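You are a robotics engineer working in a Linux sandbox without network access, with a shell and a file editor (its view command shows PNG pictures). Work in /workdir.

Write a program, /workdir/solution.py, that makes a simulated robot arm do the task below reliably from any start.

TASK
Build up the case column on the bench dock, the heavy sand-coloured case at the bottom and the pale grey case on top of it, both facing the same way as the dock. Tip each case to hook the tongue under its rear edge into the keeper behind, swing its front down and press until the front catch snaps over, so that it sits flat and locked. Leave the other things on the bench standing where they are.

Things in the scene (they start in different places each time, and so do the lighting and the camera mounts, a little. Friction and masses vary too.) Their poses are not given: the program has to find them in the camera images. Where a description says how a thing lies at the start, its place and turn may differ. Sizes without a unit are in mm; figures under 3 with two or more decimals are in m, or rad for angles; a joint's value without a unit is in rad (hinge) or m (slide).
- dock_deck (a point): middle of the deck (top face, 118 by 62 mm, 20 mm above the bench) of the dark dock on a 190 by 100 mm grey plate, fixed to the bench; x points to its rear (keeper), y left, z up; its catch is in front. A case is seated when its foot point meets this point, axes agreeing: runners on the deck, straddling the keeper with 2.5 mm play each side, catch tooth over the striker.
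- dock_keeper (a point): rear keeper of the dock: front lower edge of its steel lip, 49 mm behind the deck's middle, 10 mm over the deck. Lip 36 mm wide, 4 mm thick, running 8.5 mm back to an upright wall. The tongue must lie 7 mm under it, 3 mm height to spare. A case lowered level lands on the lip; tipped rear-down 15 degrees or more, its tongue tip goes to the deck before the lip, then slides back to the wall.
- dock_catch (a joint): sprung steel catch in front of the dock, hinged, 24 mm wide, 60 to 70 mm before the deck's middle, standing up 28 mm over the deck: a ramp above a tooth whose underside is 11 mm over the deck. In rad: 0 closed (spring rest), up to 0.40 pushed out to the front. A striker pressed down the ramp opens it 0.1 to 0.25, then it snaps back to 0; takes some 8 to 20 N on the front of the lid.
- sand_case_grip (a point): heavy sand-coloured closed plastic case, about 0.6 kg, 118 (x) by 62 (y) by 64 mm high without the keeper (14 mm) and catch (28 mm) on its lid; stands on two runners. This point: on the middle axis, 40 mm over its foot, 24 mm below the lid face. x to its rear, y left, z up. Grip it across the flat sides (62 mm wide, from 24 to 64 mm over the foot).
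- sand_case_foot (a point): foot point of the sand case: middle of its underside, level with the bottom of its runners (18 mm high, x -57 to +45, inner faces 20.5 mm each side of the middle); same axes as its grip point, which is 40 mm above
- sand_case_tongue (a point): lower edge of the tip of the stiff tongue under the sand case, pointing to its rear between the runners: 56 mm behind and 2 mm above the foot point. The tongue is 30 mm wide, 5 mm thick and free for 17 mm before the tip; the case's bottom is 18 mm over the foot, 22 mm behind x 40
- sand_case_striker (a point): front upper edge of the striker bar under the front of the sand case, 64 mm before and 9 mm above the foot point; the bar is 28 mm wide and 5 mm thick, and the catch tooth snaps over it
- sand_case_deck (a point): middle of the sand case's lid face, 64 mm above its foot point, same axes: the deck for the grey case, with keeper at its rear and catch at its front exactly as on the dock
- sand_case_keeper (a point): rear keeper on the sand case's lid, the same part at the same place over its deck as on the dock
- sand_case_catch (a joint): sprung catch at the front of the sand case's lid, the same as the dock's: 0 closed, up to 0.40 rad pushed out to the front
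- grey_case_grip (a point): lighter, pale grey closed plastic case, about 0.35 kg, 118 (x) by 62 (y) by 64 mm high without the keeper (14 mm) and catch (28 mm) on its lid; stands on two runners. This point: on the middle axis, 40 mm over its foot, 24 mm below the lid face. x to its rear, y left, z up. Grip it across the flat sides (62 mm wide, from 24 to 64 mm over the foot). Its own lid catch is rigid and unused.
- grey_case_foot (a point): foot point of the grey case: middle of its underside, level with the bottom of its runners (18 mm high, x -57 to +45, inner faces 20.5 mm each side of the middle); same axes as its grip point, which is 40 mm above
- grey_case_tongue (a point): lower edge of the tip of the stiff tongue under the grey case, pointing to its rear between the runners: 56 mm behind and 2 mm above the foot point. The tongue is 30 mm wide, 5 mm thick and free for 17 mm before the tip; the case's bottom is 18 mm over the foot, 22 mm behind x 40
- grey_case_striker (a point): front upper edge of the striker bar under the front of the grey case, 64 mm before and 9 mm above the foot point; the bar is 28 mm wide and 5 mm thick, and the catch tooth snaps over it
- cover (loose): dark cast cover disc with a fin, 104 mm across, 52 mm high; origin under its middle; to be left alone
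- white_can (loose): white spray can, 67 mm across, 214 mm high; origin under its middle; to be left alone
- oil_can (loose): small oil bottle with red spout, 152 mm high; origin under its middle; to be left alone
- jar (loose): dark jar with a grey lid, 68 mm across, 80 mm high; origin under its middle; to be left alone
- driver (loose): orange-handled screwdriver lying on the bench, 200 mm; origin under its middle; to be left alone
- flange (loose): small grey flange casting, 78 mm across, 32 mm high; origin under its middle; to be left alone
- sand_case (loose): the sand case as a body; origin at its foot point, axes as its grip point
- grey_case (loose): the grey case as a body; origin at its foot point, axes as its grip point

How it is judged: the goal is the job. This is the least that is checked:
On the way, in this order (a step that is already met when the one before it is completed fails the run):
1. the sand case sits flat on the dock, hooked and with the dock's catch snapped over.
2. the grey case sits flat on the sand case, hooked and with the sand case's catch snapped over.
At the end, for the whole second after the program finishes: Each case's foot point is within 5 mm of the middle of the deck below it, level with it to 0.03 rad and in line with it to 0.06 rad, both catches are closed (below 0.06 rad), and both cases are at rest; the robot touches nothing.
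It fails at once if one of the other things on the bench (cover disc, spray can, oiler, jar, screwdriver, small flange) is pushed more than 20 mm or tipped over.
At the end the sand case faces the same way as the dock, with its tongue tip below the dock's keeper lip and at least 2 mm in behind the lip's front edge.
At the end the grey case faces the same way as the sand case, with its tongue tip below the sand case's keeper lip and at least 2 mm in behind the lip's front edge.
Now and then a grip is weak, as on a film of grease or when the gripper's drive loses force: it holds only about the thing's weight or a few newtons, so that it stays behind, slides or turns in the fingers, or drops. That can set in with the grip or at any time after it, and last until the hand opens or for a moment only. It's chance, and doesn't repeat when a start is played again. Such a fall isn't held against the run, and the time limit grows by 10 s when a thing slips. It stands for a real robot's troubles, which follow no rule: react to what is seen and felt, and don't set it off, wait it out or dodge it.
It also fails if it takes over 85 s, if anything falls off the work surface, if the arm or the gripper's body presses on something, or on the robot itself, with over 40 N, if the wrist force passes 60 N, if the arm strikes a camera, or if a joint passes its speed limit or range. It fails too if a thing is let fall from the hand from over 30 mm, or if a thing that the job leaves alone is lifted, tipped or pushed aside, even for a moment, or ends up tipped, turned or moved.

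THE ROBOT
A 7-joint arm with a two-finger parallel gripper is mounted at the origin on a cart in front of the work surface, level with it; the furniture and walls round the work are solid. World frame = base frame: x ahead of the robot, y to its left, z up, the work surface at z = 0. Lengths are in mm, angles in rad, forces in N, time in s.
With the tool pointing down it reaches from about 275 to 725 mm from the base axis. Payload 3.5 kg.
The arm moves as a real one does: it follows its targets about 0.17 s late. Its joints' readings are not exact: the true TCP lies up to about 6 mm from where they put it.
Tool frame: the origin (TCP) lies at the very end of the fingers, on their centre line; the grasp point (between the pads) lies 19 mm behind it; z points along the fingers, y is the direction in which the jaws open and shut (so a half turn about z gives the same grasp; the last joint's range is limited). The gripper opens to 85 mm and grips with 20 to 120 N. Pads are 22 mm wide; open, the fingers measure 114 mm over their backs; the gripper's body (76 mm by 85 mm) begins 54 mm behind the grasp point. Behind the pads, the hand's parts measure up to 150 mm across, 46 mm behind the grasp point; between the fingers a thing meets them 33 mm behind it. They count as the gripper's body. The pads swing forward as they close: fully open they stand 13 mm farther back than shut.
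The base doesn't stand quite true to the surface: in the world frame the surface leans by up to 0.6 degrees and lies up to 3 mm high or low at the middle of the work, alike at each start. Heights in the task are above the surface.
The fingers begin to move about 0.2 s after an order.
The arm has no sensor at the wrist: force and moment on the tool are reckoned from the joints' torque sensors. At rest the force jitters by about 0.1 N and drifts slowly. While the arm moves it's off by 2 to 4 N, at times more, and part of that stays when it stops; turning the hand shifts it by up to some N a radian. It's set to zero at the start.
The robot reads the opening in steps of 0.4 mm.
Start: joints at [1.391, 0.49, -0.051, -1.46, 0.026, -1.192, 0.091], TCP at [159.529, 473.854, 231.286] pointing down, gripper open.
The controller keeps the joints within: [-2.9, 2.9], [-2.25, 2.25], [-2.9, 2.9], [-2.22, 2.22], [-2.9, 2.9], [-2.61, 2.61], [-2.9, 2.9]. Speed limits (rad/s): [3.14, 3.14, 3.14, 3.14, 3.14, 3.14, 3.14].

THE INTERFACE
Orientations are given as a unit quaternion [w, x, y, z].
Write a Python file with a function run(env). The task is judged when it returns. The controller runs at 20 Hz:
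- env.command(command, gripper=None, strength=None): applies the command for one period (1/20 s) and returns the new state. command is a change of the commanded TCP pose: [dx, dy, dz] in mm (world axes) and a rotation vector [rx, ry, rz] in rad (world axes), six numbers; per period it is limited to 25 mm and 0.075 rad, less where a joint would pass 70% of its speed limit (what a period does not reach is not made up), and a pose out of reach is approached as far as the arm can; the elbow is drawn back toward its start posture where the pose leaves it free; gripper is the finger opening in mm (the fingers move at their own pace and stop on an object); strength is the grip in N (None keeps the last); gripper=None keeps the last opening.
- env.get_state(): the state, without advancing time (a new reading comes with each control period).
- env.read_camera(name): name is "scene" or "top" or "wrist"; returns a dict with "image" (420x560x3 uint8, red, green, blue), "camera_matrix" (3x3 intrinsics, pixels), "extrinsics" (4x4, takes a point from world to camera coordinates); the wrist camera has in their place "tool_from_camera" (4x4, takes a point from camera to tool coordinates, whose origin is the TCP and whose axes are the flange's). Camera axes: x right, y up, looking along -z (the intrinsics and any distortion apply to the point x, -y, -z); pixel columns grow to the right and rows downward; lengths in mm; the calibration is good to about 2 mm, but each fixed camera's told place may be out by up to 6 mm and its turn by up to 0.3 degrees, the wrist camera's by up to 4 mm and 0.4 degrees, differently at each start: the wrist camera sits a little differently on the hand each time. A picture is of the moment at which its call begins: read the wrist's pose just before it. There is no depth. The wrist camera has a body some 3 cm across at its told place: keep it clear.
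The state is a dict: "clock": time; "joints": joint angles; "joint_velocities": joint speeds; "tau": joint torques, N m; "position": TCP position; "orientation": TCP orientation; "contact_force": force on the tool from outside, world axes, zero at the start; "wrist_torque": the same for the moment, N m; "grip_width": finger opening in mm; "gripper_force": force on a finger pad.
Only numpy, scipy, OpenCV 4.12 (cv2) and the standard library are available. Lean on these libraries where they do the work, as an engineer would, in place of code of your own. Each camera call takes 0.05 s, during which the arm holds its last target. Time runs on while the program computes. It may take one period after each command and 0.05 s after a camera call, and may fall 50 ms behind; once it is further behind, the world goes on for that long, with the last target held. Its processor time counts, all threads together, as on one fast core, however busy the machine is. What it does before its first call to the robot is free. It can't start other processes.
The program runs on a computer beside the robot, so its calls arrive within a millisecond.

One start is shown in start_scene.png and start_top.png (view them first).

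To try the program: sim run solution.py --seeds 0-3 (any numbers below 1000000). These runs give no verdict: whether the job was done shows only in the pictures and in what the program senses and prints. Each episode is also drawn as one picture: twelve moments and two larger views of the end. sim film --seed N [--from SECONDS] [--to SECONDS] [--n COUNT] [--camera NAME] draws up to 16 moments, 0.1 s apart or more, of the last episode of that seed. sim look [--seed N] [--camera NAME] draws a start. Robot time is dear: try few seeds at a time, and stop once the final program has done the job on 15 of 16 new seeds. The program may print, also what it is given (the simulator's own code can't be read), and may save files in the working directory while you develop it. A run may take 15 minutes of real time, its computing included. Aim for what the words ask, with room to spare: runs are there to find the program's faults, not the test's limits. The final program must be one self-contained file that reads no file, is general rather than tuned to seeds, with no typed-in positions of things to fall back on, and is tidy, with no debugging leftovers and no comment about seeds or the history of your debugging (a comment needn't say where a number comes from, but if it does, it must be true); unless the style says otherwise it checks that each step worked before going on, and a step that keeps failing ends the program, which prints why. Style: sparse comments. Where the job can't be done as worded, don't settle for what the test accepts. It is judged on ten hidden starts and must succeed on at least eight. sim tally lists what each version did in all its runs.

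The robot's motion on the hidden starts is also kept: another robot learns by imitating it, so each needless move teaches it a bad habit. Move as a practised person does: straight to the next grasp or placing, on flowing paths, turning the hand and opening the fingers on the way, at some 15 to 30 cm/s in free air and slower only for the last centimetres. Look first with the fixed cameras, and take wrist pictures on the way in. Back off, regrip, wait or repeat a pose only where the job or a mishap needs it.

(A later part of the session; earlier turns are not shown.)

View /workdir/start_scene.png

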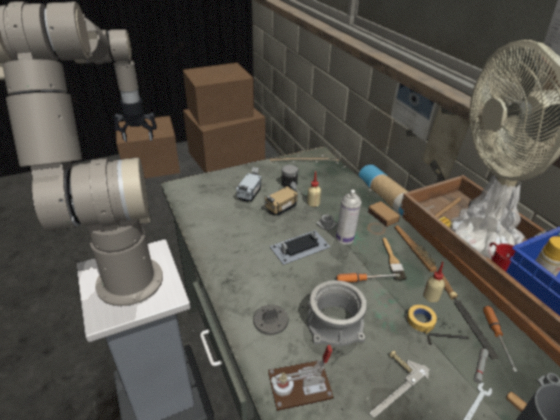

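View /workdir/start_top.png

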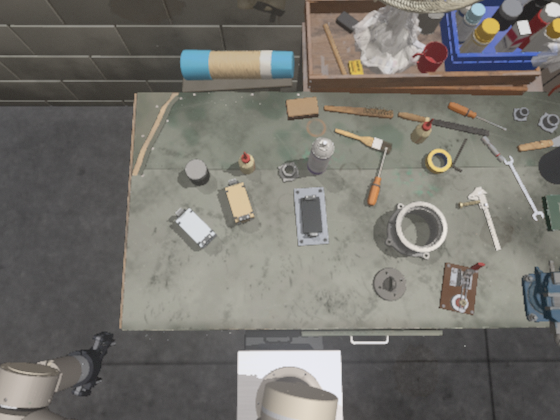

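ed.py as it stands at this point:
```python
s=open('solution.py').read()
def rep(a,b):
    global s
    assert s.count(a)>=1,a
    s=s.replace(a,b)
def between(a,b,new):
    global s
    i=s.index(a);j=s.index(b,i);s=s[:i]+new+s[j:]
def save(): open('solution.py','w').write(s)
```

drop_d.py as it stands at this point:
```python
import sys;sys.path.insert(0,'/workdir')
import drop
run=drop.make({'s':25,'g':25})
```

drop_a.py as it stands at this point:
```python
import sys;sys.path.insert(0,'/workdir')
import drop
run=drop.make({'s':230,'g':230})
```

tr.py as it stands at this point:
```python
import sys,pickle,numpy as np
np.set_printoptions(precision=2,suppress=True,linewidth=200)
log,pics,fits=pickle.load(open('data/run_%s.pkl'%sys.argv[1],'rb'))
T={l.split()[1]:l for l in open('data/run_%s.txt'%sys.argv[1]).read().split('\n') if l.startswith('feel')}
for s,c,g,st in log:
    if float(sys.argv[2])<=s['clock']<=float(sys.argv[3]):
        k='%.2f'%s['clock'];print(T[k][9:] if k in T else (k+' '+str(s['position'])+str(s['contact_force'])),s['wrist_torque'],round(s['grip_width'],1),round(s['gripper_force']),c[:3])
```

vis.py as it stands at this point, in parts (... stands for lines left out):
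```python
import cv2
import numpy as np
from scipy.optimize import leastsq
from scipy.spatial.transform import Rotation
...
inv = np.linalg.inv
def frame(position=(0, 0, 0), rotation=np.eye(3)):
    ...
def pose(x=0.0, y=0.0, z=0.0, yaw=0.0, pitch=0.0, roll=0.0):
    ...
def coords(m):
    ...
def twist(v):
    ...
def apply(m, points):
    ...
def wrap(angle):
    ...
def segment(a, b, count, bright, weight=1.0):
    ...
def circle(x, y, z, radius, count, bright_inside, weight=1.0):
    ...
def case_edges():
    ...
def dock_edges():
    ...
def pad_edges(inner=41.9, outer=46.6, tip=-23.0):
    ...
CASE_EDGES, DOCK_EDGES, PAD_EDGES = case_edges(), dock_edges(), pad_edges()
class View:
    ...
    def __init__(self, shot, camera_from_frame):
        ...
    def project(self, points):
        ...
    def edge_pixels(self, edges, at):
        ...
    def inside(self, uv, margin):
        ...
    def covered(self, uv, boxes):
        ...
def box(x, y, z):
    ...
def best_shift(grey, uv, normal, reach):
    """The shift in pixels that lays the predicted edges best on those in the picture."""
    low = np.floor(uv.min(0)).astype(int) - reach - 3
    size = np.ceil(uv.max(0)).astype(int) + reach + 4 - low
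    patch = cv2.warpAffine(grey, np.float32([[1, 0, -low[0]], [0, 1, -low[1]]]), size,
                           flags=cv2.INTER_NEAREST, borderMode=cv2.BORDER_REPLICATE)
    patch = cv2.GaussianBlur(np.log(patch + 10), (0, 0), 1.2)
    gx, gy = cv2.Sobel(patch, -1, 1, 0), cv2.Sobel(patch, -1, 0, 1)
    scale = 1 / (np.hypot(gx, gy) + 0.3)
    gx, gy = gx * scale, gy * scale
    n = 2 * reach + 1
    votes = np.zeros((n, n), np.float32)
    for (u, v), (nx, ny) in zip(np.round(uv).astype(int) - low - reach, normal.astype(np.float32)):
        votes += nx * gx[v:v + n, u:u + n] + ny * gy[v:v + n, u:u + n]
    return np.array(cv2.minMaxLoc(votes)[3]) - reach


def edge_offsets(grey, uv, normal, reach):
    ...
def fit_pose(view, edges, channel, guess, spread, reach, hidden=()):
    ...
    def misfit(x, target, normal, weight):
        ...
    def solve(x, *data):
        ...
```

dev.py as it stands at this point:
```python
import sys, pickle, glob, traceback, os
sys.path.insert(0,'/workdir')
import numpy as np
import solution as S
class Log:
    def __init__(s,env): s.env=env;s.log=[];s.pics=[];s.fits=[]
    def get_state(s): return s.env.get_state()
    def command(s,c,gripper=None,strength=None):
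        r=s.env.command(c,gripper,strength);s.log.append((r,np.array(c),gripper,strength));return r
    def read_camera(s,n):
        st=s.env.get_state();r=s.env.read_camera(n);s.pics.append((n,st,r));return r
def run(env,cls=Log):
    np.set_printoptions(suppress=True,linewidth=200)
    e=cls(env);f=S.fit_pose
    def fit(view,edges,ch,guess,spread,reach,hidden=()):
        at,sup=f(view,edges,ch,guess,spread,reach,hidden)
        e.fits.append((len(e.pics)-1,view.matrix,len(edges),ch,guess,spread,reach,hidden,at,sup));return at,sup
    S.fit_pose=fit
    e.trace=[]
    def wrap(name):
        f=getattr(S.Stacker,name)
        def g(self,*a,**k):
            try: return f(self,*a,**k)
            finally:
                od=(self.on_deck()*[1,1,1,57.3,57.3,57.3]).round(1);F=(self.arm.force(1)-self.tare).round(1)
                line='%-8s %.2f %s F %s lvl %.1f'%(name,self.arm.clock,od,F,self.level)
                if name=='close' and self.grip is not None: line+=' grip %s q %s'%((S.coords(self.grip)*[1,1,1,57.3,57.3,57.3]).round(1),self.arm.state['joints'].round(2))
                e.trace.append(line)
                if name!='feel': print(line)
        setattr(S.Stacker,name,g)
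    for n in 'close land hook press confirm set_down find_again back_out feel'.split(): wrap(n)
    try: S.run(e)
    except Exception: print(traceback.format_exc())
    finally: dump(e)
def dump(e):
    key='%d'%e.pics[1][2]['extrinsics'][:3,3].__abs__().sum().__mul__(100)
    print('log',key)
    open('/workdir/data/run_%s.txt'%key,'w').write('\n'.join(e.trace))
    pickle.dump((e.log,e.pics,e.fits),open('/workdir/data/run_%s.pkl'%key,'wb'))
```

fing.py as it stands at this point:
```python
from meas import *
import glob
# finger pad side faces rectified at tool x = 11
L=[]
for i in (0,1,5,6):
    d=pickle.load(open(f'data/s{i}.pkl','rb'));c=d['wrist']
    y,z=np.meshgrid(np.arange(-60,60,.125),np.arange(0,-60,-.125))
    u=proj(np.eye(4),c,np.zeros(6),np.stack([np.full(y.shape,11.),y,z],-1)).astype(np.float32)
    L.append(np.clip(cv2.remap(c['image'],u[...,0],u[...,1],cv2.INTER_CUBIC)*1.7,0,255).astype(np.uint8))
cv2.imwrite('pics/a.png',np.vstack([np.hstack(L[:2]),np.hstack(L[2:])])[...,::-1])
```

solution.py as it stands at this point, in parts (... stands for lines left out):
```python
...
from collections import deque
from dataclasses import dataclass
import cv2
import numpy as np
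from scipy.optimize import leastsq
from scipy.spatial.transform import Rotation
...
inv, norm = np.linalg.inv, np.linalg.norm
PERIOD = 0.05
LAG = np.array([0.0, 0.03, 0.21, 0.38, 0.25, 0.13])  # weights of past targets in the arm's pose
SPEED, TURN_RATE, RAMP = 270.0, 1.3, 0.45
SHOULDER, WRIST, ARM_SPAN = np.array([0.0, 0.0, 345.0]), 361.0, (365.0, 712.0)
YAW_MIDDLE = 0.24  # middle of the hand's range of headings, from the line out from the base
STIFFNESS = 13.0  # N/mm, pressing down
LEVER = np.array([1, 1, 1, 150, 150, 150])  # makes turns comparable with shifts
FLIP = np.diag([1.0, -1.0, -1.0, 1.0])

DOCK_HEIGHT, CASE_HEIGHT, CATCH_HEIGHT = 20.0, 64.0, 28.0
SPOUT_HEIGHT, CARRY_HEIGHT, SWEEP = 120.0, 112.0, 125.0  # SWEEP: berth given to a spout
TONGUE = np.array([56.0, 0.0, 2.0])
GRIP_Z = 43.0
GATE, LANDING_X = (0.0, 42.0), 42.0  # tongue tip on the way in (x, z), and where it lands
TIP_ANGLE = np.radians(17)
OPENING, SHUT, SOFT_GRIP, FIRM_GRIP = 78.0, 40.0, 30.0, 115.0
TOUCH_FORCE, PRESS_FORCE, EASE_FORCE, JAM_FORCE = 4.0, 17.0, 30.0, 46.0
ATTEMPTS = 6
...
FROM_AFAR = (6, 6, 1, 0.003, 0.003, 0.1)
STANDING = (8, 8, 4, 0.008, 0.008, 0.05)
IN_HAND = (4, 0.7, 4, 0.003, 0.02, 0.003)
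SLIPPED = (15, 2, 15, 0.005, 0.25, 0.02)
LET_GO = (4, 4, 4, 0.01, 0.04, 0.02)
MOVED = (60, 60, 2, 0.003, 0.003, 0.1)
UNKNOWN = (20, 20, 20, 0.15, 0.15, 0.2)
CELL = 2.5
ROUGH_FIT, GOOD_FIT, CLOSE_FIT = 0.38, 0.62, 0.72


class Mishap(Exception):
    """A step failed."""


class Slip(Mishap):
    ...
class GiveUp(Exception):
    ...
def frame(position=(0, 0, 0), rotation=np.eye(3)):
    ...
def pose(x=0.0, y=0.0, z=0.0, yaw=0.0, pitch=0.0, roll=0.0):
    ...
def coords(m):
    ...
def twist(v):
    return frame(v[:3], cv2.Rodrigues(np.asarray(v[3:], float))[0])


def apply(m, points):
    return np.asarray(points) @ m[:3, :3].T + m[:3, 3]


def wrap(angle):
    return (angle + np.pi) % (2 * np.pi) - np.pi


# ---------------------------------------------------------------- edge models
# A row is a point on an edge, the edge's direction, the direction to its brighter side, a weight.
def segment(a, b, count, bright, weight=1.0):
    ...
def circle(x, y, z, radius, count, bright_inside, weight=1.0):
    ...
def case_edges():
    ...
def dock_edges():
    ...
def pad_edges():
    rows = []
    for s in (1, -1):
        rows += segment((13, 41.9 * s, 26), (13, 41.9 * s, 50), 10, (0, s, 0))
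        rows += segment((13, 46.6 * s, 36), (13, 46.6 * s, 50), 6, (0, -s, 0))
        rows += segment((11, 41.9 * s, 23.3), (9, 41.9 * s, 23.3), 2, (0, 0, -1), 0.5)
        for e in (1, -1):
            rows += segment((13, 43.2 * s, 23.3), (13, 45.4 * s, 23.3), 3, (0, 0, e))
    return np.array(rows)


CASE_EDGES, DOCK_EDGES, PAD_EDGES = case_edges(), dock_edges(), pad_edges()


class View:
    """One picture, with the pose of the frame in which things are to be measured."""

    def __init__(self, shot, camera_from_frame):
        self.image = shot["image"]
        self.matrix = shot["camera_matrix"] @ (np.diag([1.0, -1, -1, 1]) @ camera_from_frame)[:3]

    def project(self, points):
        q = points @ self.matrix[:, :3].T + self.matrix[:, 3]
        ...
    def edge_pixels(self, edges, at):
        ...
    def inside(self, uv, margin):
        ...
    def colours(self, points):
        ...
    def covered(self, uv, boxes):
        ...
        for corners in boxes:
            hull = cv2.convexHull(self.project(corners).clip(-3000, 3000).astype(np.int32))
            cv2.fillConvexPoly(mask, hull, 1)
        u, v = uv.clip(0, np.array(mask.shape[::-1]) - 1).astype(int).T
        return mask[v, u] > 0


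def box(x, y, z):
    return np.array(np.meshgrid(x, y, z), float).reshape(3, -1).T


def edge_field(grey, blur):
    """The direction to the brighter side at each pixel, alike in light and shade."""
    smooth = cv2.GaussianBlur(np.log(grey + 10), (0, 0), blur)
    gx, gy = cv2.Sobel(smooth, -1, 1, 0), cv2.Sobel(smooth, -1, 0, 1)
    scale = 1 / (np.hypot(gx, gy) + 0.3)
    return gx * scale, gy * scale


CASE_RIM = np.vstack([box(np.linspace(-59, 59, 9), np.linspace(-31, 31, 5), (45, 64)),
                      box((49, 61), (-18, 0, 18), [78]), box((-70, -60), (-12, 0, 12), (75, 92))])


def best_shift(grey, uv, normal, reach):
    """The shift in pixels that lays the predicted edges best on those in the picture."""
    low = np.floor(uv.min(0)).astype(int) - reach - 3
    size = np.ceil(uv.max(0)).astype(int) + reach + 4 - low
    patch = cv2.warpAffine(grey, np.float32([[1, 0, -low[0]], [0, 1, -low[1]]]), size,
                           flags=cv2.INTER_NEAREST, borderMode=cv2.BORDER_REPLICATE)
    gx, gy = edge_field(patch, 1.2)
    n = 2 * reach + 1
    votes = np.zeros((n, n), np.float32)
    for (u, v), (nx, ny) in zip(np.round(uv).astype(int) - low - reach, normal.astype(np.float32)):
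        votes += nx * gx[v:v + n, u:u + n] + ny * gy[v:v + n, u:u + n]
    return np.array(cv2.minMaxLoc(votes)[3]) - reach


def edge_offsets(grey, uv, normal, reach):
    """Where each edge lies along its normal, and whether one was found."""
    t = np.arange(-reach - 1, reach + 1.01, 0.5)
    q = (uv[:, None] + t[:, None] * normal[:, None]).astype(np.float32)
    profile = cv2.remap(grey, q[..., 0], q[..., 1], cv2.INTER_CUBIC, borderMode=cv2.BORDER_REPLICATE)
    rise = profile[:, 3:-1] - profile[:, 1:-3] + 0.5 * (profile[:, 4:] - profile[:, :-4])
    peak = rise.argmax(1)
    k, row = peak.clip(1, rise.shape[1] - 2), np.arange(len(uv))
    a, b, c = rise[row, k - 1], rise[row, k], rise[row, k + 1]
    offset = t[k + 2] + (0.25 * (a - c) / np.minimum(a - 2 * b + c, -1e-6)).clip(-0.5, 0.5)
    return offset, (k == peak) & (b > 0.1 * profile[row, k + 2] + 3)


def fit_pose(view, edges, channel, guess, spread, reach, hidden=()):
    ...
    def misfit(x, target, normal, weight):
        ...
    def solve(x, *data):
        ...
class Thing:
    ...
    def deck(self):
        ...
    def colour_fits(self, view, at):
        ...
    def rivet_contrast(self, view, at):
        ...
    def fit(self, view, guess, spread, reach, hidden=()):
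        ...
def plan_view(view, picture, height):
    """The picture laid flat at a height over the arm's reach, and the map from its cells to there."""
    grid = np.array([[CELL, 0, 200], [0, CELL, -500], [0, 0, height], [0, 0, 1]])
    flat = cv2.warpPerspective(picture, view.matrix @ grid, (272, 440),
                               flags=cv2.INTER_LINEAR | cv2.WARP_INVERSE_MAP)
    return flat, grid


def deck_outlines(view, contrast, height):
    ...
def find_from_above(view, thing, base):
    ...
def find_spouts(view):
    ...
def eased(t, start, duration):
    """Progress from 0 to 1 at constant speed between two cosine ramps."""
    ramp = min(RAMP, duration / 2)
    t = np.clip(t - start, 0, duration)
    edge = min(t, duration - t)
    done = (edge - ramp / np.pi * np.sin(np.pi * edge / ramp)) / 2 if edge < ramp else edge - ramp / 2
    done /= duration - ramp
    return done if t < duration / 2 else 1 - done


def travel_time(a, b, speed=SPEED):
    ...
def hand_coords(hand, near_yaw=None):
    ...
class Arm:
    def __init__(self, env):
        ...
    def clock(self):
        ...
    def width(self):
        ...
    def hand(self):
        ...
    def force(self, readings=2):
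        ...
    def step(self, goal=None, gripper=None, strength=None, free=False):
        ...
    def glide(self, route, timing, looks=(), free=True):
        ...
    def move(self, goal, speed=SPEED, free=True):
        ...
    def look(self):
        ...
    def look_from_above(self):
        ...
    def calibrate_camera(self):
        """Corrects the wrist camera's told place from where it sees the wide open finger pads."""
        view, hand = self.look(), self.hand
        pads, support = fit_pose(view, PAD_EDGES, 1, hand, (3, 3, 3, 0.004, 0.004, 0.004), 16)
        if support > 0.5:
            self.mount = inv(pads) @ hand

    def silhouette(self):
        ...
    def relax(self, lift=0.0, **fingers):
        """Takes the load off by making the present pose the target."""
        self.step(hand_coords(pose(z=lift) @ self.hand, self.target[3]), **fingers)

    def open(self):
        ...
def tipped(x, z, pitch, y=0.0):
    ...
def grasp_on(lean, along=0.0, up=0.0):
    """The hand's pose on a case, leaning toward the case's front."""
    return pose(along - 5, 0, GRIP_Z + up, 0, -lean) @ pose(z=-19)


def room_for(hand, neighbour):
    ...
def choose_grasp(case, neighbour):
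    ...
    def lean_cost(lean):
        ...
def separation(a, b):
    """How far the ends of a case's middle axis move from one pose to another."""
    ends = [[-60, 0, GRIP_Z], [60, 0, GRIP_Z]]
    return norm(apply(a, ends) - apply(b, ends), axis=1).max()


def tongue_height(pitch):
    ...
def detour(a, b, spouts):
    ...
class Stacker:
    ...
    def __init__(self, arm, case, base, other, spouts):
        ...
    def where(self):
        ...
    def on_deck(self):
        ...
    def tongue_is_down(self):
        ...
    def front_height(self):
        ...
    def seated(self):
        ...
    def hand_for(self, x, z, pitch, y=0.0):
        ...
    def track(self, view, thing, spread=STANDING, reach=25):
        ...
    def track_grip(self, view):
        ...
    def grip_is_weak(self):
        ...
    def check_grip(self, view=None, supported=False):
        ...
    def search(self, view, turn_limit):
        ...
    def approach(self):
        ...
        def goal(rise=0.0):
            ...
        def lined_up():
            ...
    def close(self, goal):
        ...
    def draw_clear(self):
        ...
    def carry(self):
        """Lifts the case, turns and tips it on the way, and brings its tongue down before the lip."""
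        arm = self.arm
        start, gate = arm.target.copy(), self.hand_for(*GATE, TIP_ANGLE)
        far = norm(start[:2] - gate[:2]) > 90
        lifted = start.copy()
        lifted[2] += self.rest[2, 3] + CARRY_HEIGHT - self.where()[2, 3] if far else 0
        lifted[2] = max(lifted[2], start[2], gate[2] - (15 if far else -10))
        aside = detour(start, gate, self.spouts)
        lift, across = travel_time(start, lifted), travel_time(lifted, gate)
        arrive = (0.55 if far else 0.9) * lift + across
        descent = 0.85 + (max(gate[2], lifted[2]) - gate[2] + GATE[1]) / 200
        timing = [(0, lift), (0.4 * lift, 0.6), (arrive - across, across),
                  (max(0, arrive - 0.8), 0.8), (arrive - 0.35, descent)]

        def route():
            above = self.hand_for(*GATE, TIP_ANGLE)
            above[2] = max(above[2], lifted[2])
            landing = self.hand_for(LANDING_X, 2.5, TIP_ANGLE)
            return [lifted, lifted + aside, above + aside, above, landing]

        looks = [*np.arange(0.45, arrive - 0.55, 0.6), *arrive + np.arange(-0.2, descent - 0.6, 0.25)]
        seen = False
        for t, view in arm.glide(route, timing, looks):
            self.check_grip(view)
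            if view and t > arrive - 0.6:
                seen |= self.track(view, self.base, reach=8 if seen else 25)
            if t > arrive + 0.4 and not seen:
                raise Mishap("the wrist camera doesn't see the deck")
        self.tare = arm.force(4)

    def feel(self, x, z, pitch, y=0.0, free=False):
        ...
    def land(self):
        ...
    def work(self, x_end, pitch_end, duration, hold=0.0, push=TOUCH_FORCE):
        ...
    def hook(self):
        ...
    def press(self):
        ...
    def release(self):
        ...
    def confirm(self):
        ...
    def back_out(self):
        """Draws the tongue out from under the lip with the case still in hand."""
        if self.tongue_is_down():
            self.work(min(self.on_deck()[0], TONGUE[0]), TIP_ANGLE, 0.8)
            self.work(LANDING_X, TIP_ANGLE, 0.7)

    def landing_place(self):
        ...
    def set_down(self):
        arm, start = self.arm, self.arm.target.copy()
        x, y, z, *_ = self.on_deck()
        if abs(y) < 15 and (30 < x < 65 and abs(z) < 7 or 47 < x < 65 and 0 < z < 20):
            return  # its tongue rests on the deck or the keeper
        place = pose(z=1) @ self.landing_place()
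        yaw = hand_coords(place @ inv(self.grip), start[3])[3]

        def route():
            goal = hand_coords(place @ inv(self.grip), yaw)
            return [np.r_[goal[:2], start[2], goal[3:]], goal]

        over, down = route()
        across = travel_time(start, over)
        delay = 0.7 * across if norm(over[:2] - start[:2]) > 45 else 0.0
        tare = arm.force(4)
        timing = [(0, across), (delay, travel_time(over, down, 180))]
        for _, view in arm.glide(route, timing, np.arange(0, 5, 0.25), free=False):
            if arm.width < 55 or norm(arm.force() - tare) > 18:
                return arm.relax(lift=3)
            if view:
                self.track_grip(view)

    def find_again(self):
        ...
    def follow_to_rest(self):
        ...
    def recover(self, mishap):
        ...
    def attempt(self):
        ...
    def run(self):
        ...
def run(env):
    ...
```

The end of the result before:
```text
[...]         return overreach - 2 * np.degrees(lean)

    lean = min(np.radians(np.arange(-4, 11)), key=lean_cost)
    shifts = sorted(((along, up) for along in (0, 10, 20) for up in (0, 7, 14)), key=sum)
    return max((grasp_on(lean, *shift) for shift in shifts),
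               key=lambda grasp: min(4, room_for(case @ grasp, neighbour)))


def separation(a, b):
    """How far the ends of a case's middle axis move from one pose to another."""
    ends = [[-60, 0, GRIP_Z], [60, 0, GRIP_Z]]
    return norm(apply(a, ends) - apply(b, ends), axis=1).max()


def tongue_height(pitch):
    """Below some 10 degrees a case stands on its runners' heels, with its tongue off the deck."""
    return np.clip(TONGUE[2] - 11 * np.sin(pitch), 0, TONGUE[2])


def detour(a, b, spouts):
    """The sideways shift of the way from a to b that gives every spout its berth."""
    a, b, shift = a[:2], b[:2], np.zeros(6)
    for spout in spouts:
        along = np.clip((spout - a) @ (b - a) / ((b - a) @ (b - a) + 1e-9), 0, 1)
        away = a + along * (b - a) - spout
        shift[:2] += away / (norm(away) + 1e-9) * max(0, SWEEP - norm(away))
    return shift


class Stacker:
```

```bash
cd /workdir; python3 - <<'E'
from ed import *
between("def box(x, y, z):","def best_shift(","")
rep("def wrap(angle):",'''def box(x, y, z):
    return np.array(np.meshgrid(x, y, z), float).reshape(3, -1).T


def wrap(angle):''')
rep("dock_edges(), pad_edges()\n",'''dock_edges(), pad_edges()
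CASE_RIM = np.vstack([box(np.linspace(-59, 59, 9), np.linspace(-31, 31, 5), (45, 64)),
                      box((49, 61), (-18, 0, 18), [78]), box((-70, -60), (-12, 0, 12), (75, 92))])
''')
rep('''    gx, gy = edge_field(patch, 1.2)
''','''    patch = cv2.GaussianBlur(np.log(patch + 10), (0, 0), 1.2)
    gx, gy = cv2.Sobel(patch, -1, 1, 0), cv2.Sobel(patch, -1, 0, 1)
    gx, gy = np.array([gx, gy]) / (np.hypot(gx, gy) + 0.3)
''')
rep("(np.diag([1.0, -1, -1, 1]) @ camera_from_frame)","(FLIP @ camera_from_frame)")
rep('''    """One picture, with the pose of the frame in which things are to be measured."""

    def __init__(self, shot, camera_from_frame):''','''    def __init__(self, shot, camera_from_world):''');rep("camera_from_frame","camera_from_world")
rep("        yaw = hand_coords(place @ inv(self.grip), start[3])[3]\n","""        near = norm((place - self.where())[:2, 3]) < 60
        yaw = hand_coords(place @ inv(self.grip), start[3] if near else None)[3]
""")
rep('''        if support > 0.5:
            self.mount = inv(pads) @ hand
''','''        if support > 0.5:
            self.mount = inv(pads) @ hand
''')
rep("CELL = 2.5\n","CELL = 2.5  # of the plan view\n")
rep("SPOUT_HEIGHT, CARRY_HEIGHT, SWEEP = 120.0, 112.0, 125.0  # SWEEP: berth given to a spout","SPOUT_HEIGHT, SPOUT_BERTH, CARRY_HEIGHT = 120.0, 125.0, 112.0");rep("SWEEP","SPOUT_BERTH")
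rep('''    """The picture laid flat at a height over the arm's reach, and the map from its cells to there."""''','''    """The part of a picture within reach, laid flat at a height, and the map from cells to world."""''')
for d in ('''    """Where each edge lies along its normal, and whether one was found."""\n''','''    """How far the ends of a case's middle axis move from one pose to another."""\n''','''        """Takes the load off by making the present pose the target."""\n''','''    """The hand's pose on a case, leaning toward the case's front."""\n''','''    """The shift in pixels that lays the predicted edges best on those in the picture."""\n''','''        """Draws the tongue out from under the lip with the case still in hand."""\n''','''    """Progress from 0 to 1 at constant speed between two cosine ramps."""\n'''): rep(d,"")
save()
E
sim run drop_d.py --seeds 13 | cut -c1-150 & sim run drop_a.py --seeds 17 | cut -c1-150; wait
```

```text
seed 13: ran (35.89 s, 0.49 s of it while the program computed)
  peaks (forces smoothed over 0.04 s; joint_speed as a share of its limit): {'wrist_N': 53.97, 'joint_speed': 0.59}
  printed:
    close    3.60 [101.6 235.3 -22.  -49.8  -0.4  -0.8] F [ 2.  -1.2  7. ] lvl 0.0 grip [ -3.9   0.  -25.4   0.1  10.2  -0.1] q [ 0.67  1.06 -0.28 -1.
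    DROP 5.6 [454. -62. 137.]
    sand case, at 5.9 s: the grip has gone weak
    set_down 6.20 [26.1  1.2 42.1  0.2 16.   0.2] F [-2.1  1.1  7.9] lvl 0.0
    find_again 7.97 [-35.    3.5  22.8  21.5 -22.2  -0.6] F [-1.5  0.1  6.2] lvl 0.0
    close    10.02 [-34.7   5.2  23.9  21.3 -21.7  -0.2] F [-6.6 -1.7 26.1] lvl 0.0 grip [  5.6   0.3 -22.8   0.4  -3.8  -0. ] q [-0.32  0.51  0.06 -2
    land     13.02 [42.3 -0.3  0.4 -0.  17.  -0. ] F [-1.3  1.3  7.9] lvl 0.4
    hook     13.72 [54.8 -0.   0.6 -0.  17.1 -0. ] F [-1.9  0.2  0.3] lvl 0.4
    press    15.17 [56.8 -0.5  3.2 -0.1 -0.1 -0.1] F [-3.3  4.6 35. ] lvl 0.4
    TUG rose 2.7 mm at -20.2 N
    confirm  17.82 [56.5 -0.4  1.8 -0.5  0.7  0.2] F [-2.9 -0.7  6.3] lvl 0.4
    close    21.52 [ 48.7 412.4 -81.  -60.8  -0.9   0.9] F [0.7 0.6 2.2] lvl 0.0 grip [ -2.6   0.2 -23.6   0.1   9.8  -0. ] q [ 0.82  1.15 -0.07 -0.94
    DROP 24.1667 [444. -66. 166.]
    grey case, at 24.5 s: the grip has gone weak
    set_down 24.67 [23.4 -0.2 22.5  0.2 16.9 -0.1] F [-2.4 -0.7 29.2] lvl 0.0
    find_again 25.07 [ 4.1  0.5  0.2  1.   9.1 -0. ] F [-0.5  0.3  2.4] lvl 0.0
    close    26.22 [ 5.2  0.9  0.1  1.   8.4 -0. ] F [1.  1.2 7.2] lvl 0.0 grip [ -2.2   0.4 -25.6  -0.1   9.4  -0. ] q [ 0.01  0.54 -0.08 -1.81  0.04
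    land     28.62 [43.8 -0.2 -0.1  0.  16.8 -0. ] F [-1.7  0.7  6.9] lvl -0.1
    hook     29.32 [55.4 -0.  -0.   0.  16.9 -0. ] F [-3.2 -0.6  3.8] lvl -0.1
    press    30.77 [57.3 -0.1  1.8  0.1  0.  -0. ] F [-3.7  0.9 22.7] lvl -0.1
    TUG rose 3.2 mm at -16.2 N
    confirm  33.67 [57.6 -0.3  2.   0.1 -0.  -0.1] F [-1.   0.   2.9] lvl -0.1
    both cases are latched
    log 190191
seed 13 drawn, picture: /workdir/pics/film_65_13.png
1 run
seed 17: ran (35.48 s, 0.07 s of it while the program computed)
  peaks (forces smoothed over 0.04 s; joint_speed as a share of its limit): {'wrist_N': 18.02, 'joint_speed': 0.37}
  printed:
    close    2.95 [-131.5  359.8  -22.2  -17.3   -0.1   -0.8] F [-5.3  2.1 14. ] lvl 0.0 grip [ -3.9   0.4 -25.1   0.1  10.2   0. ] q [ 1.15  0.91 -0.
    DROP 4.5 [431. 149. 136.]
    sand case, at 4.8 s: the grip has gone weak
    set_down 5.10 [-28.8  83.3  81.7  -4.9  12.1  -0.3] F [-2.4 -0.6  7.6] lvl 0.0
    find_again 6.25 [-49.1 115.3 -22.5  20.1   0.9  -0.6] F [-2.  -0.3  6.8] lvl 0.0
    close    8.20 [-47.7 115.7 -21.7  20.2   0.6  -0.6] F [-1.8 -1.  28.8] lvl 0.0 grip [ -0.5   0.5 -24.    0.1   9.8   0. ] q [ 0.25  0.67 -0.08 -2.
    land     11.00 [43.  -0.3  0.2 -0.  16.9 -0. ] F [-0.8  2.   9. ] lvl 0.2
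    hook     11.70 [55.1 -0.   0.5 -0.  16.9 -0. ] F [-2.1  0.5  7.3] lvl 0.2
    press    13.20 [57.3 -0.   2.5  0.  -0.1  0. ] F [-0.5  2.6 24.3] lvl 0.2
    TUG rose 11.3 mm at -13.3 N
    confirm  18.00 [57.1  0.1  2.4  0.1 -0.1  0. ] F [-0.4  1.3  8.4] lvl 0.2
    close    21.20 [ 67.1 314.5 -80.6 -16.   -0.1  -0.1] F [-3.3  2.2 24.1] lvl 0.0 grip [ -3.    0.3 -23.8   0.   10.2  -0. ] q [ 0.65  1.   -0.14 -1
    DROP 22.55 [555. 140. 154.]
    grey case, at 22.9 s: the grip has gone weak
    set_down 23.15 [23.7 97.4 46.1 -5.3 10.9 -0.1] F [ 0.6 -3.6  1.5] lvl 0.0
    find_again 23.70 [  4.6  93.2 -82.5  -8.1   0.2  -0.4] F [ 1.5 -1.3  3.5] lvl 0.0
    close    25.50 [  5.9  93.2 -81.5  -8.1   0.1  -0.3] F [-1.1  2.2 16.5] lvl 0.0 grip [ -4.5   0.3 -38.    0.   10.1   0. ] q [ 0.35  0.75 -0.18 -1
    land     28.15 [42.9 -0.2 -0.3  0.  17.  -0. ] F [-2.3  1.2  7.5] lvl -0.3
    hook     28.85 [55.5 -0.  -0.4  0.  16.8  0.1] F [-1.8 -0.1  9.1] lvl -0.3
    press    30.30 [57.3 -0.1  2.   0.  -0.2 -0. ] F [-2.   0.6 19.6] lvl -0.3
    TUG rose 3.1 mm at -16.6 N
    confirm  33.25 [57.   0.1  1.9  0.1 -0.3  0.1] F [ 2.7 -1.1  4.9] lvl -0.3
    both cases are latched
    log 188398
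seed 17 drawn, picture: /workdir/pics/film_64_17.png
1 run
```

```bash
cd /workdir; python3 tr.py 188398 12.5 18.2 | awk 'NR<16 || NR%3==0' | cut -c1-130; python3 tr.py 190191 24.1 24.9| cut -c1-130; sim film --seed 17 --from 13.5 --to 18 --n 8 --camera wrist
```

```text
12.50 [57.  -0.5  0.6 -0.   8.5 -0. ] F [1.4 0.4 5.7] lvl 0.2 [-0.18  0.14  0.43] 60.9 127 [-0.62  0.08 -1.16]
12.55 [57.7 -0.3  1.1  0.   7.3 -0. ] F [5.1 0.5 5.8] lvl 0.2 [-0.6  -0.25  0.32] 60.9 127 [-0.59  0.07 -1.2 ]
12.60 [58.  -0.2  1.4  0.   6.1  0. ] F [ 4.1 -0.9  8.4] lvl 0.2 [-0.39 -0.07  0.32] 60.9 127 [-0.44  0.05 -1.03]
12.65 [58.2 -0.   1.7  0.   4.9  0. ] F [ 5.9 -0.2  9.7] lvl 0.2 [-0.28  0.27  0.53] 60.9 126 [-0.35  0.04 -0.89]
12.70 [58.1  0.2  1.6  0.   3.8  0. ] F [ 4.6 -0.2  4.6] lvl 0.2 [-0.21 -0.54  0.19] 60.9 128 [-0.28  0.02 -0.73]
12.75 [58.2  0.2  1.8  0.   2.8  0. ] F [6.8 1.  3.3] lvl 0.2 [-0.59 -0.43  0.39] 60.9 127 [-0.2  -0.   -0.59]
12.80 [58.3  0.4  1.9  0.   1.8  0. ] F [ 7.4 -0.7  3.4] lvl 0.2 [-0.07 -0.81  0.67] 60.9 127 [-0.13 -0.02 -0.48]
12.85 [58.   0.5  2.   0.1  1.1  0. ] F [4.7 0.9 9.7] lvl 0.2 [-0.14  0.3   0.68] 60.9 129 [-0.07 -0.03 -0.35]
12.90 [57.2  0.3  2.1  0.1  0.6  0. ] F [0.9 0.9 9.8] lvl 0.2 [-0.13  0.11  0.46] 60.9 130 [-0.03 -0.04 -0.19]
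12.95 [57.1  0.2  2.1  0.1  0.1  0. ] F [-1.4  4.5 25.1] lvl 0.2 [ 0.23 -0.37  0.46] 60.9 131 [-0.01 -0.03 -0.08]
13.00 [57.3  0.2  2.5  0.1 -0.2  0. ] F [ 1.1  1.6 15.9] lvl 0.2 [0.17 0.46 0.54] 60.9 131 [-0.   -0.02  0.01]
13.05 [57.5  0.2  2.7  0.1 -0.4  0. ] F [ 1.   2.1 20.8] lvl 0.2 [0.34 0.82 0.64] 60.9 131 [-0.   -0.02  0.04]
13.10 [57.6  0.1  2.8  0.  -0.5  0. ] F [ 0.6  2.8 22.4] lvl 0.2 [0.55 1.05 0.66] 60.9 131 [-0.   -0.02  0.01]
13.15 [57.6  0.   2.9  0.  -0.5  0. ] F [-0.4  2.2 23.8] lvl 0.2 [0.68 1.15 0.63] 60.9 131 [-0.   -0.01  0.05]
13.20 [57.7  0.   2.9  0.  -0.6  0. ] F [-0.5  2.6 24.3] lvl 0.2 [0.61 1.24 0.59] 60.9 131 [ 0.   -0.    0.06]
13.40 [538.91 -82.82  40.99][ 1.93  0.52 14.43] [0.67 1.23 0.62] 60.9 131 [0. 0. 0.]
13.55 [539.04 -82.89  40.86][ 1.03 -0.1   0.76] [-0.09  0.46  0.2 ] 73.7 0 [0. 0. 0.]
13.75 [539.64 -83.38  41.62][1.73 0.12 0.61] [-0.05  0.45  0.24] 77.9 0 [0. 0. 0.]
13.90 [539.38 -83.22  40.98][ 1.24 -1.2   0.42] [0.16 0.42 0.3 ] 72.2 0 [0. 0. 0.]
14.05 [539.7  -83.19  41.14][ 3.54 -1.57 -5.  ] [-0.28  0.72  0.3 ] 61.2 70 [0. 0. 0.]
14.20 [539.68 -83.12  41.07][1.41 1.5  6.02] [0.24 0.74 0.49] 61.2 71 [0. 0. 0.]
14.35 [539.82 -83.3   41.08][1.01 1.39 5.7 ] [0.26 0.76 0.44] 61.2 71 [0. 0. 0.]
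14.50 [539.81 -83.29  41.08][1.67 1.23 3.85] [0.17 0.7  0.43] 61.2 71 [0.  0.  0.2]
14.65 [539.72 -83.32  41.1 ][ 3.6   0.44 -1.61] [0.   0.53 0.44] 61.2 71 [0.  0.  0.2]
14.80 [539.08 -83.44  41.11][ 3.25  2.16 -3.94] [-0.31  0.57  0.27] 61.2 70 [0.  0.  0.2]
14.95 [538.65 -83.43  41.15][ 2.1   1.65 -6.01] [-0.3   0.59  0.14] 61.2 70 [0.  0.  0.2]
15.10 [538.75 -83.37  42.13][ 3.63  1.03 -6.51] [-0.22  1.15  0.54] 61.2 69 [0.  0.  0.2]
15.25 [539.5  -83.44  43.54][ 2.38  0.65 -6.19] [-0.22  0.9   0.34] 61.2 67 [0.  0.  0.2]
15.40 [539.72 -83.45  44.37][ 2.56 -0.54 -7.03] [0.06 0.82 0.43] 61.2 67 [0.  0.  0.2]
15.55 [539.79 -83.44  45.05][ 1.25  0.1  -7.19] [0.   0.58 0.17] 61.2 67 [0.  0.  0.2]
15.70 [539.83 -83.45  45.69][ 1.83 -1.2  -6.54] [0.14 0.75 0.39] 61.2 67 [0.  0.  0.2]
15.85 [539.85 -83.47  46.32][ 2.18  0.01 -6.12] [-0.16  0.86  0.34] 61.2 67 [0.  0.  0.2]
16.00 [539.86 -83.47  46.93][-0.18 -0.78 -4.66] [-0.25  0.57  0.03] 61.2 67 [0.  0.  0.2]
16.15 [539.86 -83.48  47.53][ 1.03 -0.07 -5.24] [-0.3   0.72  0.14] 61.2 67 [0.  0.  0.2]
16.30 [539.86 -83.48  48.13][ 2.31  0.27 -5.57] [-0.33  0.94  0.33] 61.2 67 [0.  0.  0.2]
16.45 [539.87 -83.48  48.74][ 3.02 -0.31 -4.85] [-0.32  1.14  0.53] 61.2 67 [0.  0.  0.2]
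16.60 [539.87 -83.48  49.33][ 2.41 -0.39 -5.41] [-0.21  0.98  0.41] 61.2 66 [0.  0.  0.2]
16.75 [539.87 -83.48  49.94][ 3.52  0.4  -5.2 ] [-0.4   1.19  0.53] 61.2 66 [0.  0.  0.2]
16.90 [539.87 -83.48  50.53][ 3.09 -0.29 -5.67] [-0.19  1.05  0.52] 61.2 66 [0.  0.  0.2]
17.05 [539.88 -83.47  51.14][ 2.02 -0.32 -6.49] [-0.03  0.82  0.35] 61.2 66 [0.  0.  0.2]
17.20 [539.87 -83.47  51.74][ 1.47  0.25 -6.67] [-0.11  0.67  0.22] 61.2 66 [0.  0.  0.2]
17.35 [539.86 -83.49  52.33][ 1.56  0.04 -7.99] [0.13 0.57 0.23] 61.2 66 [0.  0.  0.2]
17.50 [539.89 -83.48  52.76][ 0.83  0.77 -6.42] [-0.15  0.59  0.08] 61.2 66 [ 0.    0.   -3.65]
17.65 [542.85 -83.97  50.74][0.56 4.27 7.81] [-0.04  0.85  0.31] 61.2 70 [ 0.    0.   -0.35]
17.80 [543.36 -84.08  45.01][ 1.53  0.68 12.5 ] [-0.21  0.56  0.39] 61.2 87 [0. 0. 0.]
17.95 [542.48 -83.94  43.46][ 1.73 -0.75  2.38] [-0.26  0.78  0.39] 66.9 0 [0. 0. 0.]
18.10 [541.06 -83.58  42.18][ 2.87 -0.16  1.72] [-0.27  0.91  0.51] 77.9 0 [-0.28  0.08  0.88]
24.17 [444.31 -65.99 166.06][ 2.22  1.61 -4.07] [-0.25 -0.23 -0.49] 60.9 125 [ 1.73 -4.46 -2.8 ]
24.22 [443.26 -72.6  165.49][ 2.42  0.81 -4.22] [-0.24 -0.1  -0.4 ] 60.9 125 [ 2.2  -1.21 -2.71]
24.27 [443.64 -76.8  164.55][ 2.81  2.18 -3.87] [-0.13 -0.19 -0.42] 60.9 125 [ 2.79 -0.49 -3.15]
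24.32 [444.57 -79.89 162.73][ 3.63  0.6  -1.37] [-0.09  0.17 -0.26] 60.9 125 [ 4.79 -0.51 -5.06]
24.42 [448.99 -82.26 155.83][4.31 1.49 1.25] [-0.04  0.01 -0.29] 65.4 0 [ 4.87 -0.4  -5.26]
24.47 [451.51 -82.35 151.79][3.21 2.12 0.65] [-0.02  0.09 -0.34] 66.2 0 [ 3.27 -0.29 -3.49]
24.52 [454.46 -82.5  148.08][4.07 3.51 0.41] [-0.06 -0.07 -0.56] 66.2 0 [ 1.13 -0.1  -0.56]
24.62 [458.76 -83.07 141.08][-2.39  9.08 48.92] [ 1.35  2.08 -0.61] 60.5 41 [ 5.53 -0.5  -3.3 ]
24.67 [461.68 -84.15 142.02][ 2.22  1.86 26.84] [ 0.12  1.26 -0.41] 57.5 117 [-9.46  1.38  7.98]
24.72 [462.68 -84.46 141.58][-9.66  6.58 59.94] [ 1.17  3.92 -0.46] 57.5 120 [0. 0. 0.]
24.77 [462.9  -84.52 141.87][-3.28  4.4  34.03] [ 0.49  1.61 -0.49] 57.5 117 [0. 0. 0.]
24.82 [462.67 -84.45 142.02][ 2.58  2.29 20.77] [ 0.03 -0.04 -0.42] 57.5 118 [0. 0. 0.]
24.87 [462.55 -84.39 142.23][ 5.16  1.07 12.47] [-0.2  -0.73 -0.36] 57.5 119 [0. 0. 0.]
picture: /workdir/pics/part_3_17.png
```

View /workdir/pics/part_3_17.png

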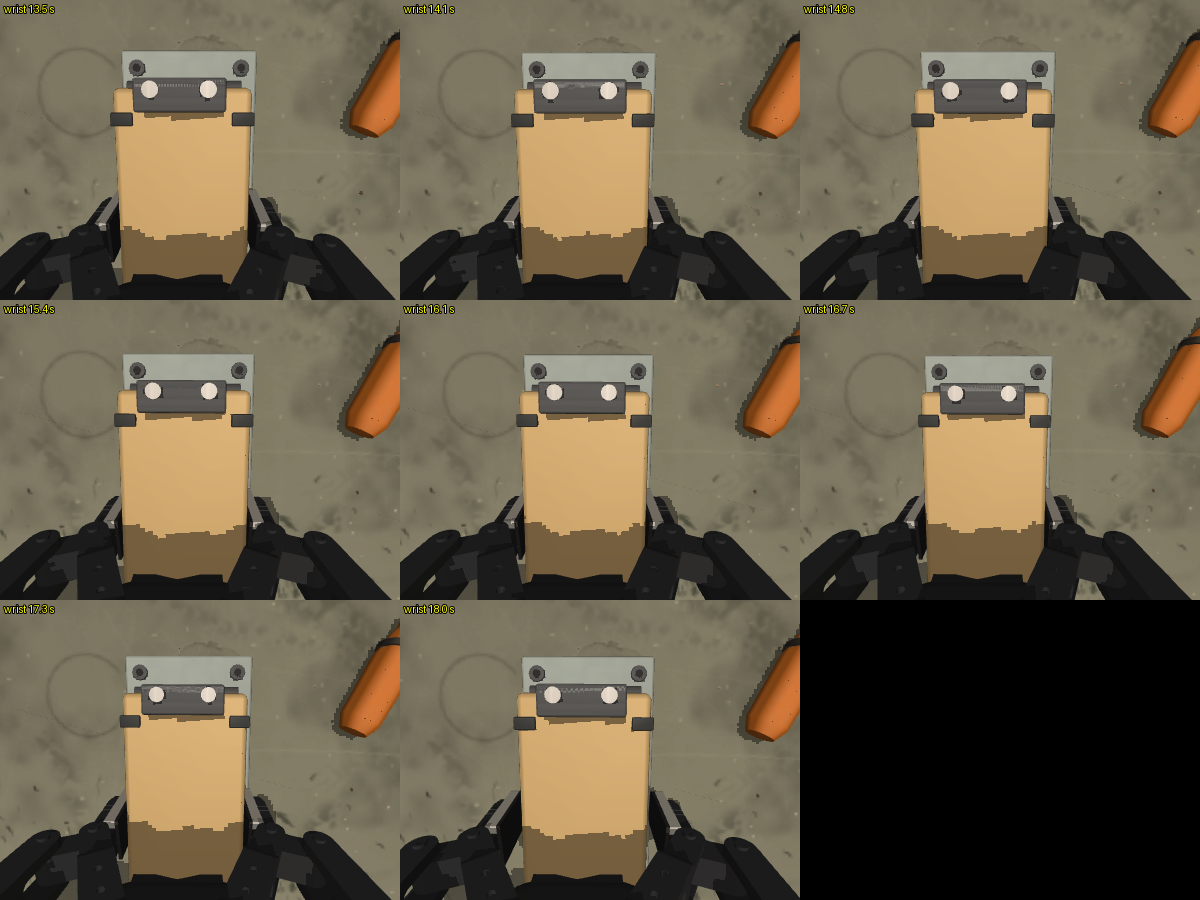

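```bash
cd /workdir; python3 - <<'E'
from ed import *
rep("travel_time(over, down, 180)","travel_time(over, down, 140)")
rep("np.arange(0.45, arrive - 0.55, 0.6)","np.arange(0.4, arrive - 0.5, 0.45)")
save()
E
sim run dev.py --seeds 20 | cut -c1-100 | tee o.txt; cat > sp.py <<'E'
import sys,pickle,numpy as np,cv2
log,_,_=pickle.load(open('data/run_%s.pkl'%sys.argv[1],'rb'))
t=np.array([s['clock'] for s,*_ in log]);P=np.array([s['position'] for s,*_ in log]);v=np.linalg.norm(np.diff(P,axis=0),axis=1)/np.diff(t)
w=np.array([s['grip_width'] for s,*_ in log]);im=np.full((520,1700,3),255,np.uint8)
for y in(0,100,200,300):cv2.line(im,(0,500-int(y*1.4)),(1700,500-int(y*1.4)),(200,200,200));cv2.putText(im,str(y),(0,500-int(y*1.4)),0,.5,0)
for x in range(25):cv2.putText(im,str(x),(x*70,517),0,.5,0)
for tt,y,c in((t[1:],v,(0,0,255)),(t,P[:,2],(255,0,0)),(t,w,(0,150,0))):cv2.polylines(im,[np.c_[tt*70,500-y*1.4].astype(np.int32)],False,c,1,cv2.LINE_AA)
cv2.imwrite('pics/a.png',im)
E
python3 sp.py $(grep ' log ' o.txt | awk '{print $2}')
```

View /workdir/pics/a.png

```text
seed 20: ran (24.15 s)
  peaks (forces smoothed over 0.04 s; joint_speed as a share of its limit): {'wrist_N': 22.93, 'join
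  printed:
    close    3.90 [-133.1  309.6  -23.7  -80.6   -0.4    0. ] F [-3.   0.6  5.9] lvl 0.0 grip [ -2.9
    land     7.70 [42.1 -0.6 -0.6  0.  17.  -0.1] F [-0.8  1.6  7.5] lvl -0.6
    hook     8.40 [55.  -0.1 -0.4 -0.1 16.9 -0. ] F [-1.4  0.4 12.2] lvl -0.6
    press    9.85 [57.5  0.9  1.9  0.2 -0.4  0.1] F [ 2.7  1.  13.7] lvl -0.6
    confirm  10.20 [56.6  0.4  1.9  0.2 -0.4  0.1] F [1.2 2.1 7.1] lvl -0.6
    close    13.75 [ 55.3 269.  -83.4 114.7   0.7   0. ] F [ 1.2 -1.6  7.3] lvl 0.0 grip [ -2.4   0.
    grey case, at 14.0 s: the grip has gone weak
    set_down 14.35 [ 55.4 268.9 -83.7 114.7   0.8  -0.1] F [0.5 1.  3.1] lvl 0.0
    find_again 14.75 [ 54.4 268.7 -83.4 114.7   0.7  -0. ] F [ 0.7 -0.7  3.8] lvl 0.0
    close    15.55 [ 54.4 268.7 -83.3 114.7   0.8  -0. ] F [-1.5  0.3  4.8] lvl 0.0 grip [ -2.5   0.
    land     19.40 [42.3 -0.4 -0.6 -0.1 17.  -0. ] F [-0.8  0.6  5.3] lvl -0.6
    hook     20.10 [55.1 -0.5 -0.4 -0.1 17.  -0. ] F [-3.4  1.2  5.9] lvl -0.6
    press    21.60 [57.3  0.3  1.8  0.  -0.4  0. ] F [-4.8 -0.5 21.2] lvl -0.6
    confirm  21.95 [57.2  0.1  1.6 -0.1 -0.3  0. ] F [-1.5 -2.8  4.5] lvl -0.6
    both cases are latched
    log 189949
seed 20 drawn, picture: /workdir/pics/film_66_20.png
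1 run
```

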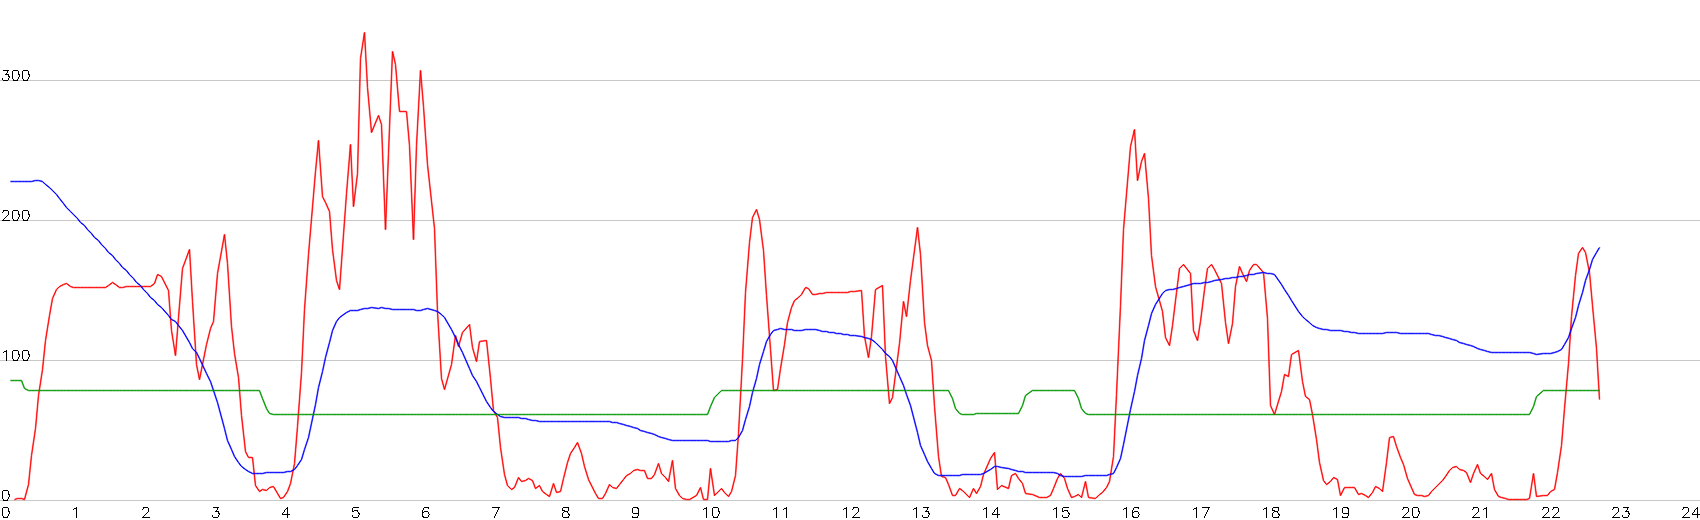

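```bash
cd /workdir; python3 - <<'E'
from ed import *
rep("np.arange(0.4, arrive - 0.5, 0.45)","np.arange(0.4, arrive - 0.7, 1.2)")
save()
E
awk 'length>104' solution.py; sim run solution.py --seeds 1000-1003 | grep -v drawn;  sim run solution.py --seeds 1004-1007 | grep -v drawn
```

```text
seed 1000: ran (24.6 s)
  peaks (forces smoothed over 0.04 s; joint_speed as a share of its limit): {'wrist_N': 20.27, 'joint_speed': 0.6}
  printed:
    sand case, at 4.0 s: the grip has gone weak
    both cases are latched
seed 1001: ran (21.6 s)
  peaks (forces smoothed over 0.04 s; joint_speed as a share of its limit): {'wrist_N': 23.42, 'joint_speed': 0.51}
  printed:
    both cases are latched
seed 1002: ran (21.75 s)
  peaks (forces smoothed over 0.04 s; joint_speed as a share of its limit): {'wrist_N': 20.47, 'joint_speed': 0.59}
  printed:
    both cases are latched
seed 1003: ran (21.7 s)
  peaks (forces smoothed over 0.04 s; joint_speed as a share of its limit): {'wrist_N': 17.84, 'joint_speed': 0.27}
  printed:
    sand case, at 3.4 s: the grip has gone weak
    both cases are latched
4 run
seed 1004: ran (21.66 s, 0.06 s of it while the program computed)
  peaks (forces smoothed over 0.04 s; joint_speed as a share of its limit): {'wrist_N': 18.01, 'joint_speed': 0.28}
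  printed:
    both cases are latched
seed 1005: ran (23.9 s)
  peaks (forces smoothed over 0.04 s; joint_speed as a share of its limit): {'wrist_N': 22.87, 'joint_speed': 0.56}
  printed:
    both cases are latched
seed 1006: ran (21.2 s)
  peaks (forces smoothed over 0.04 s; joint_speed as a share of its limit): {'wrist_N': 23.06, 'joint_speed': 0.26}
  printed:
    both cases are latched
seed 1007: ran (20.65 s)
  peaks (forces smoothed over 0.04 s; joint_speed as a share of its limit): {'wrist_N': 19.34, 'joint_speed': 0.34}
  printed:
    both cases are latched
4 run
```

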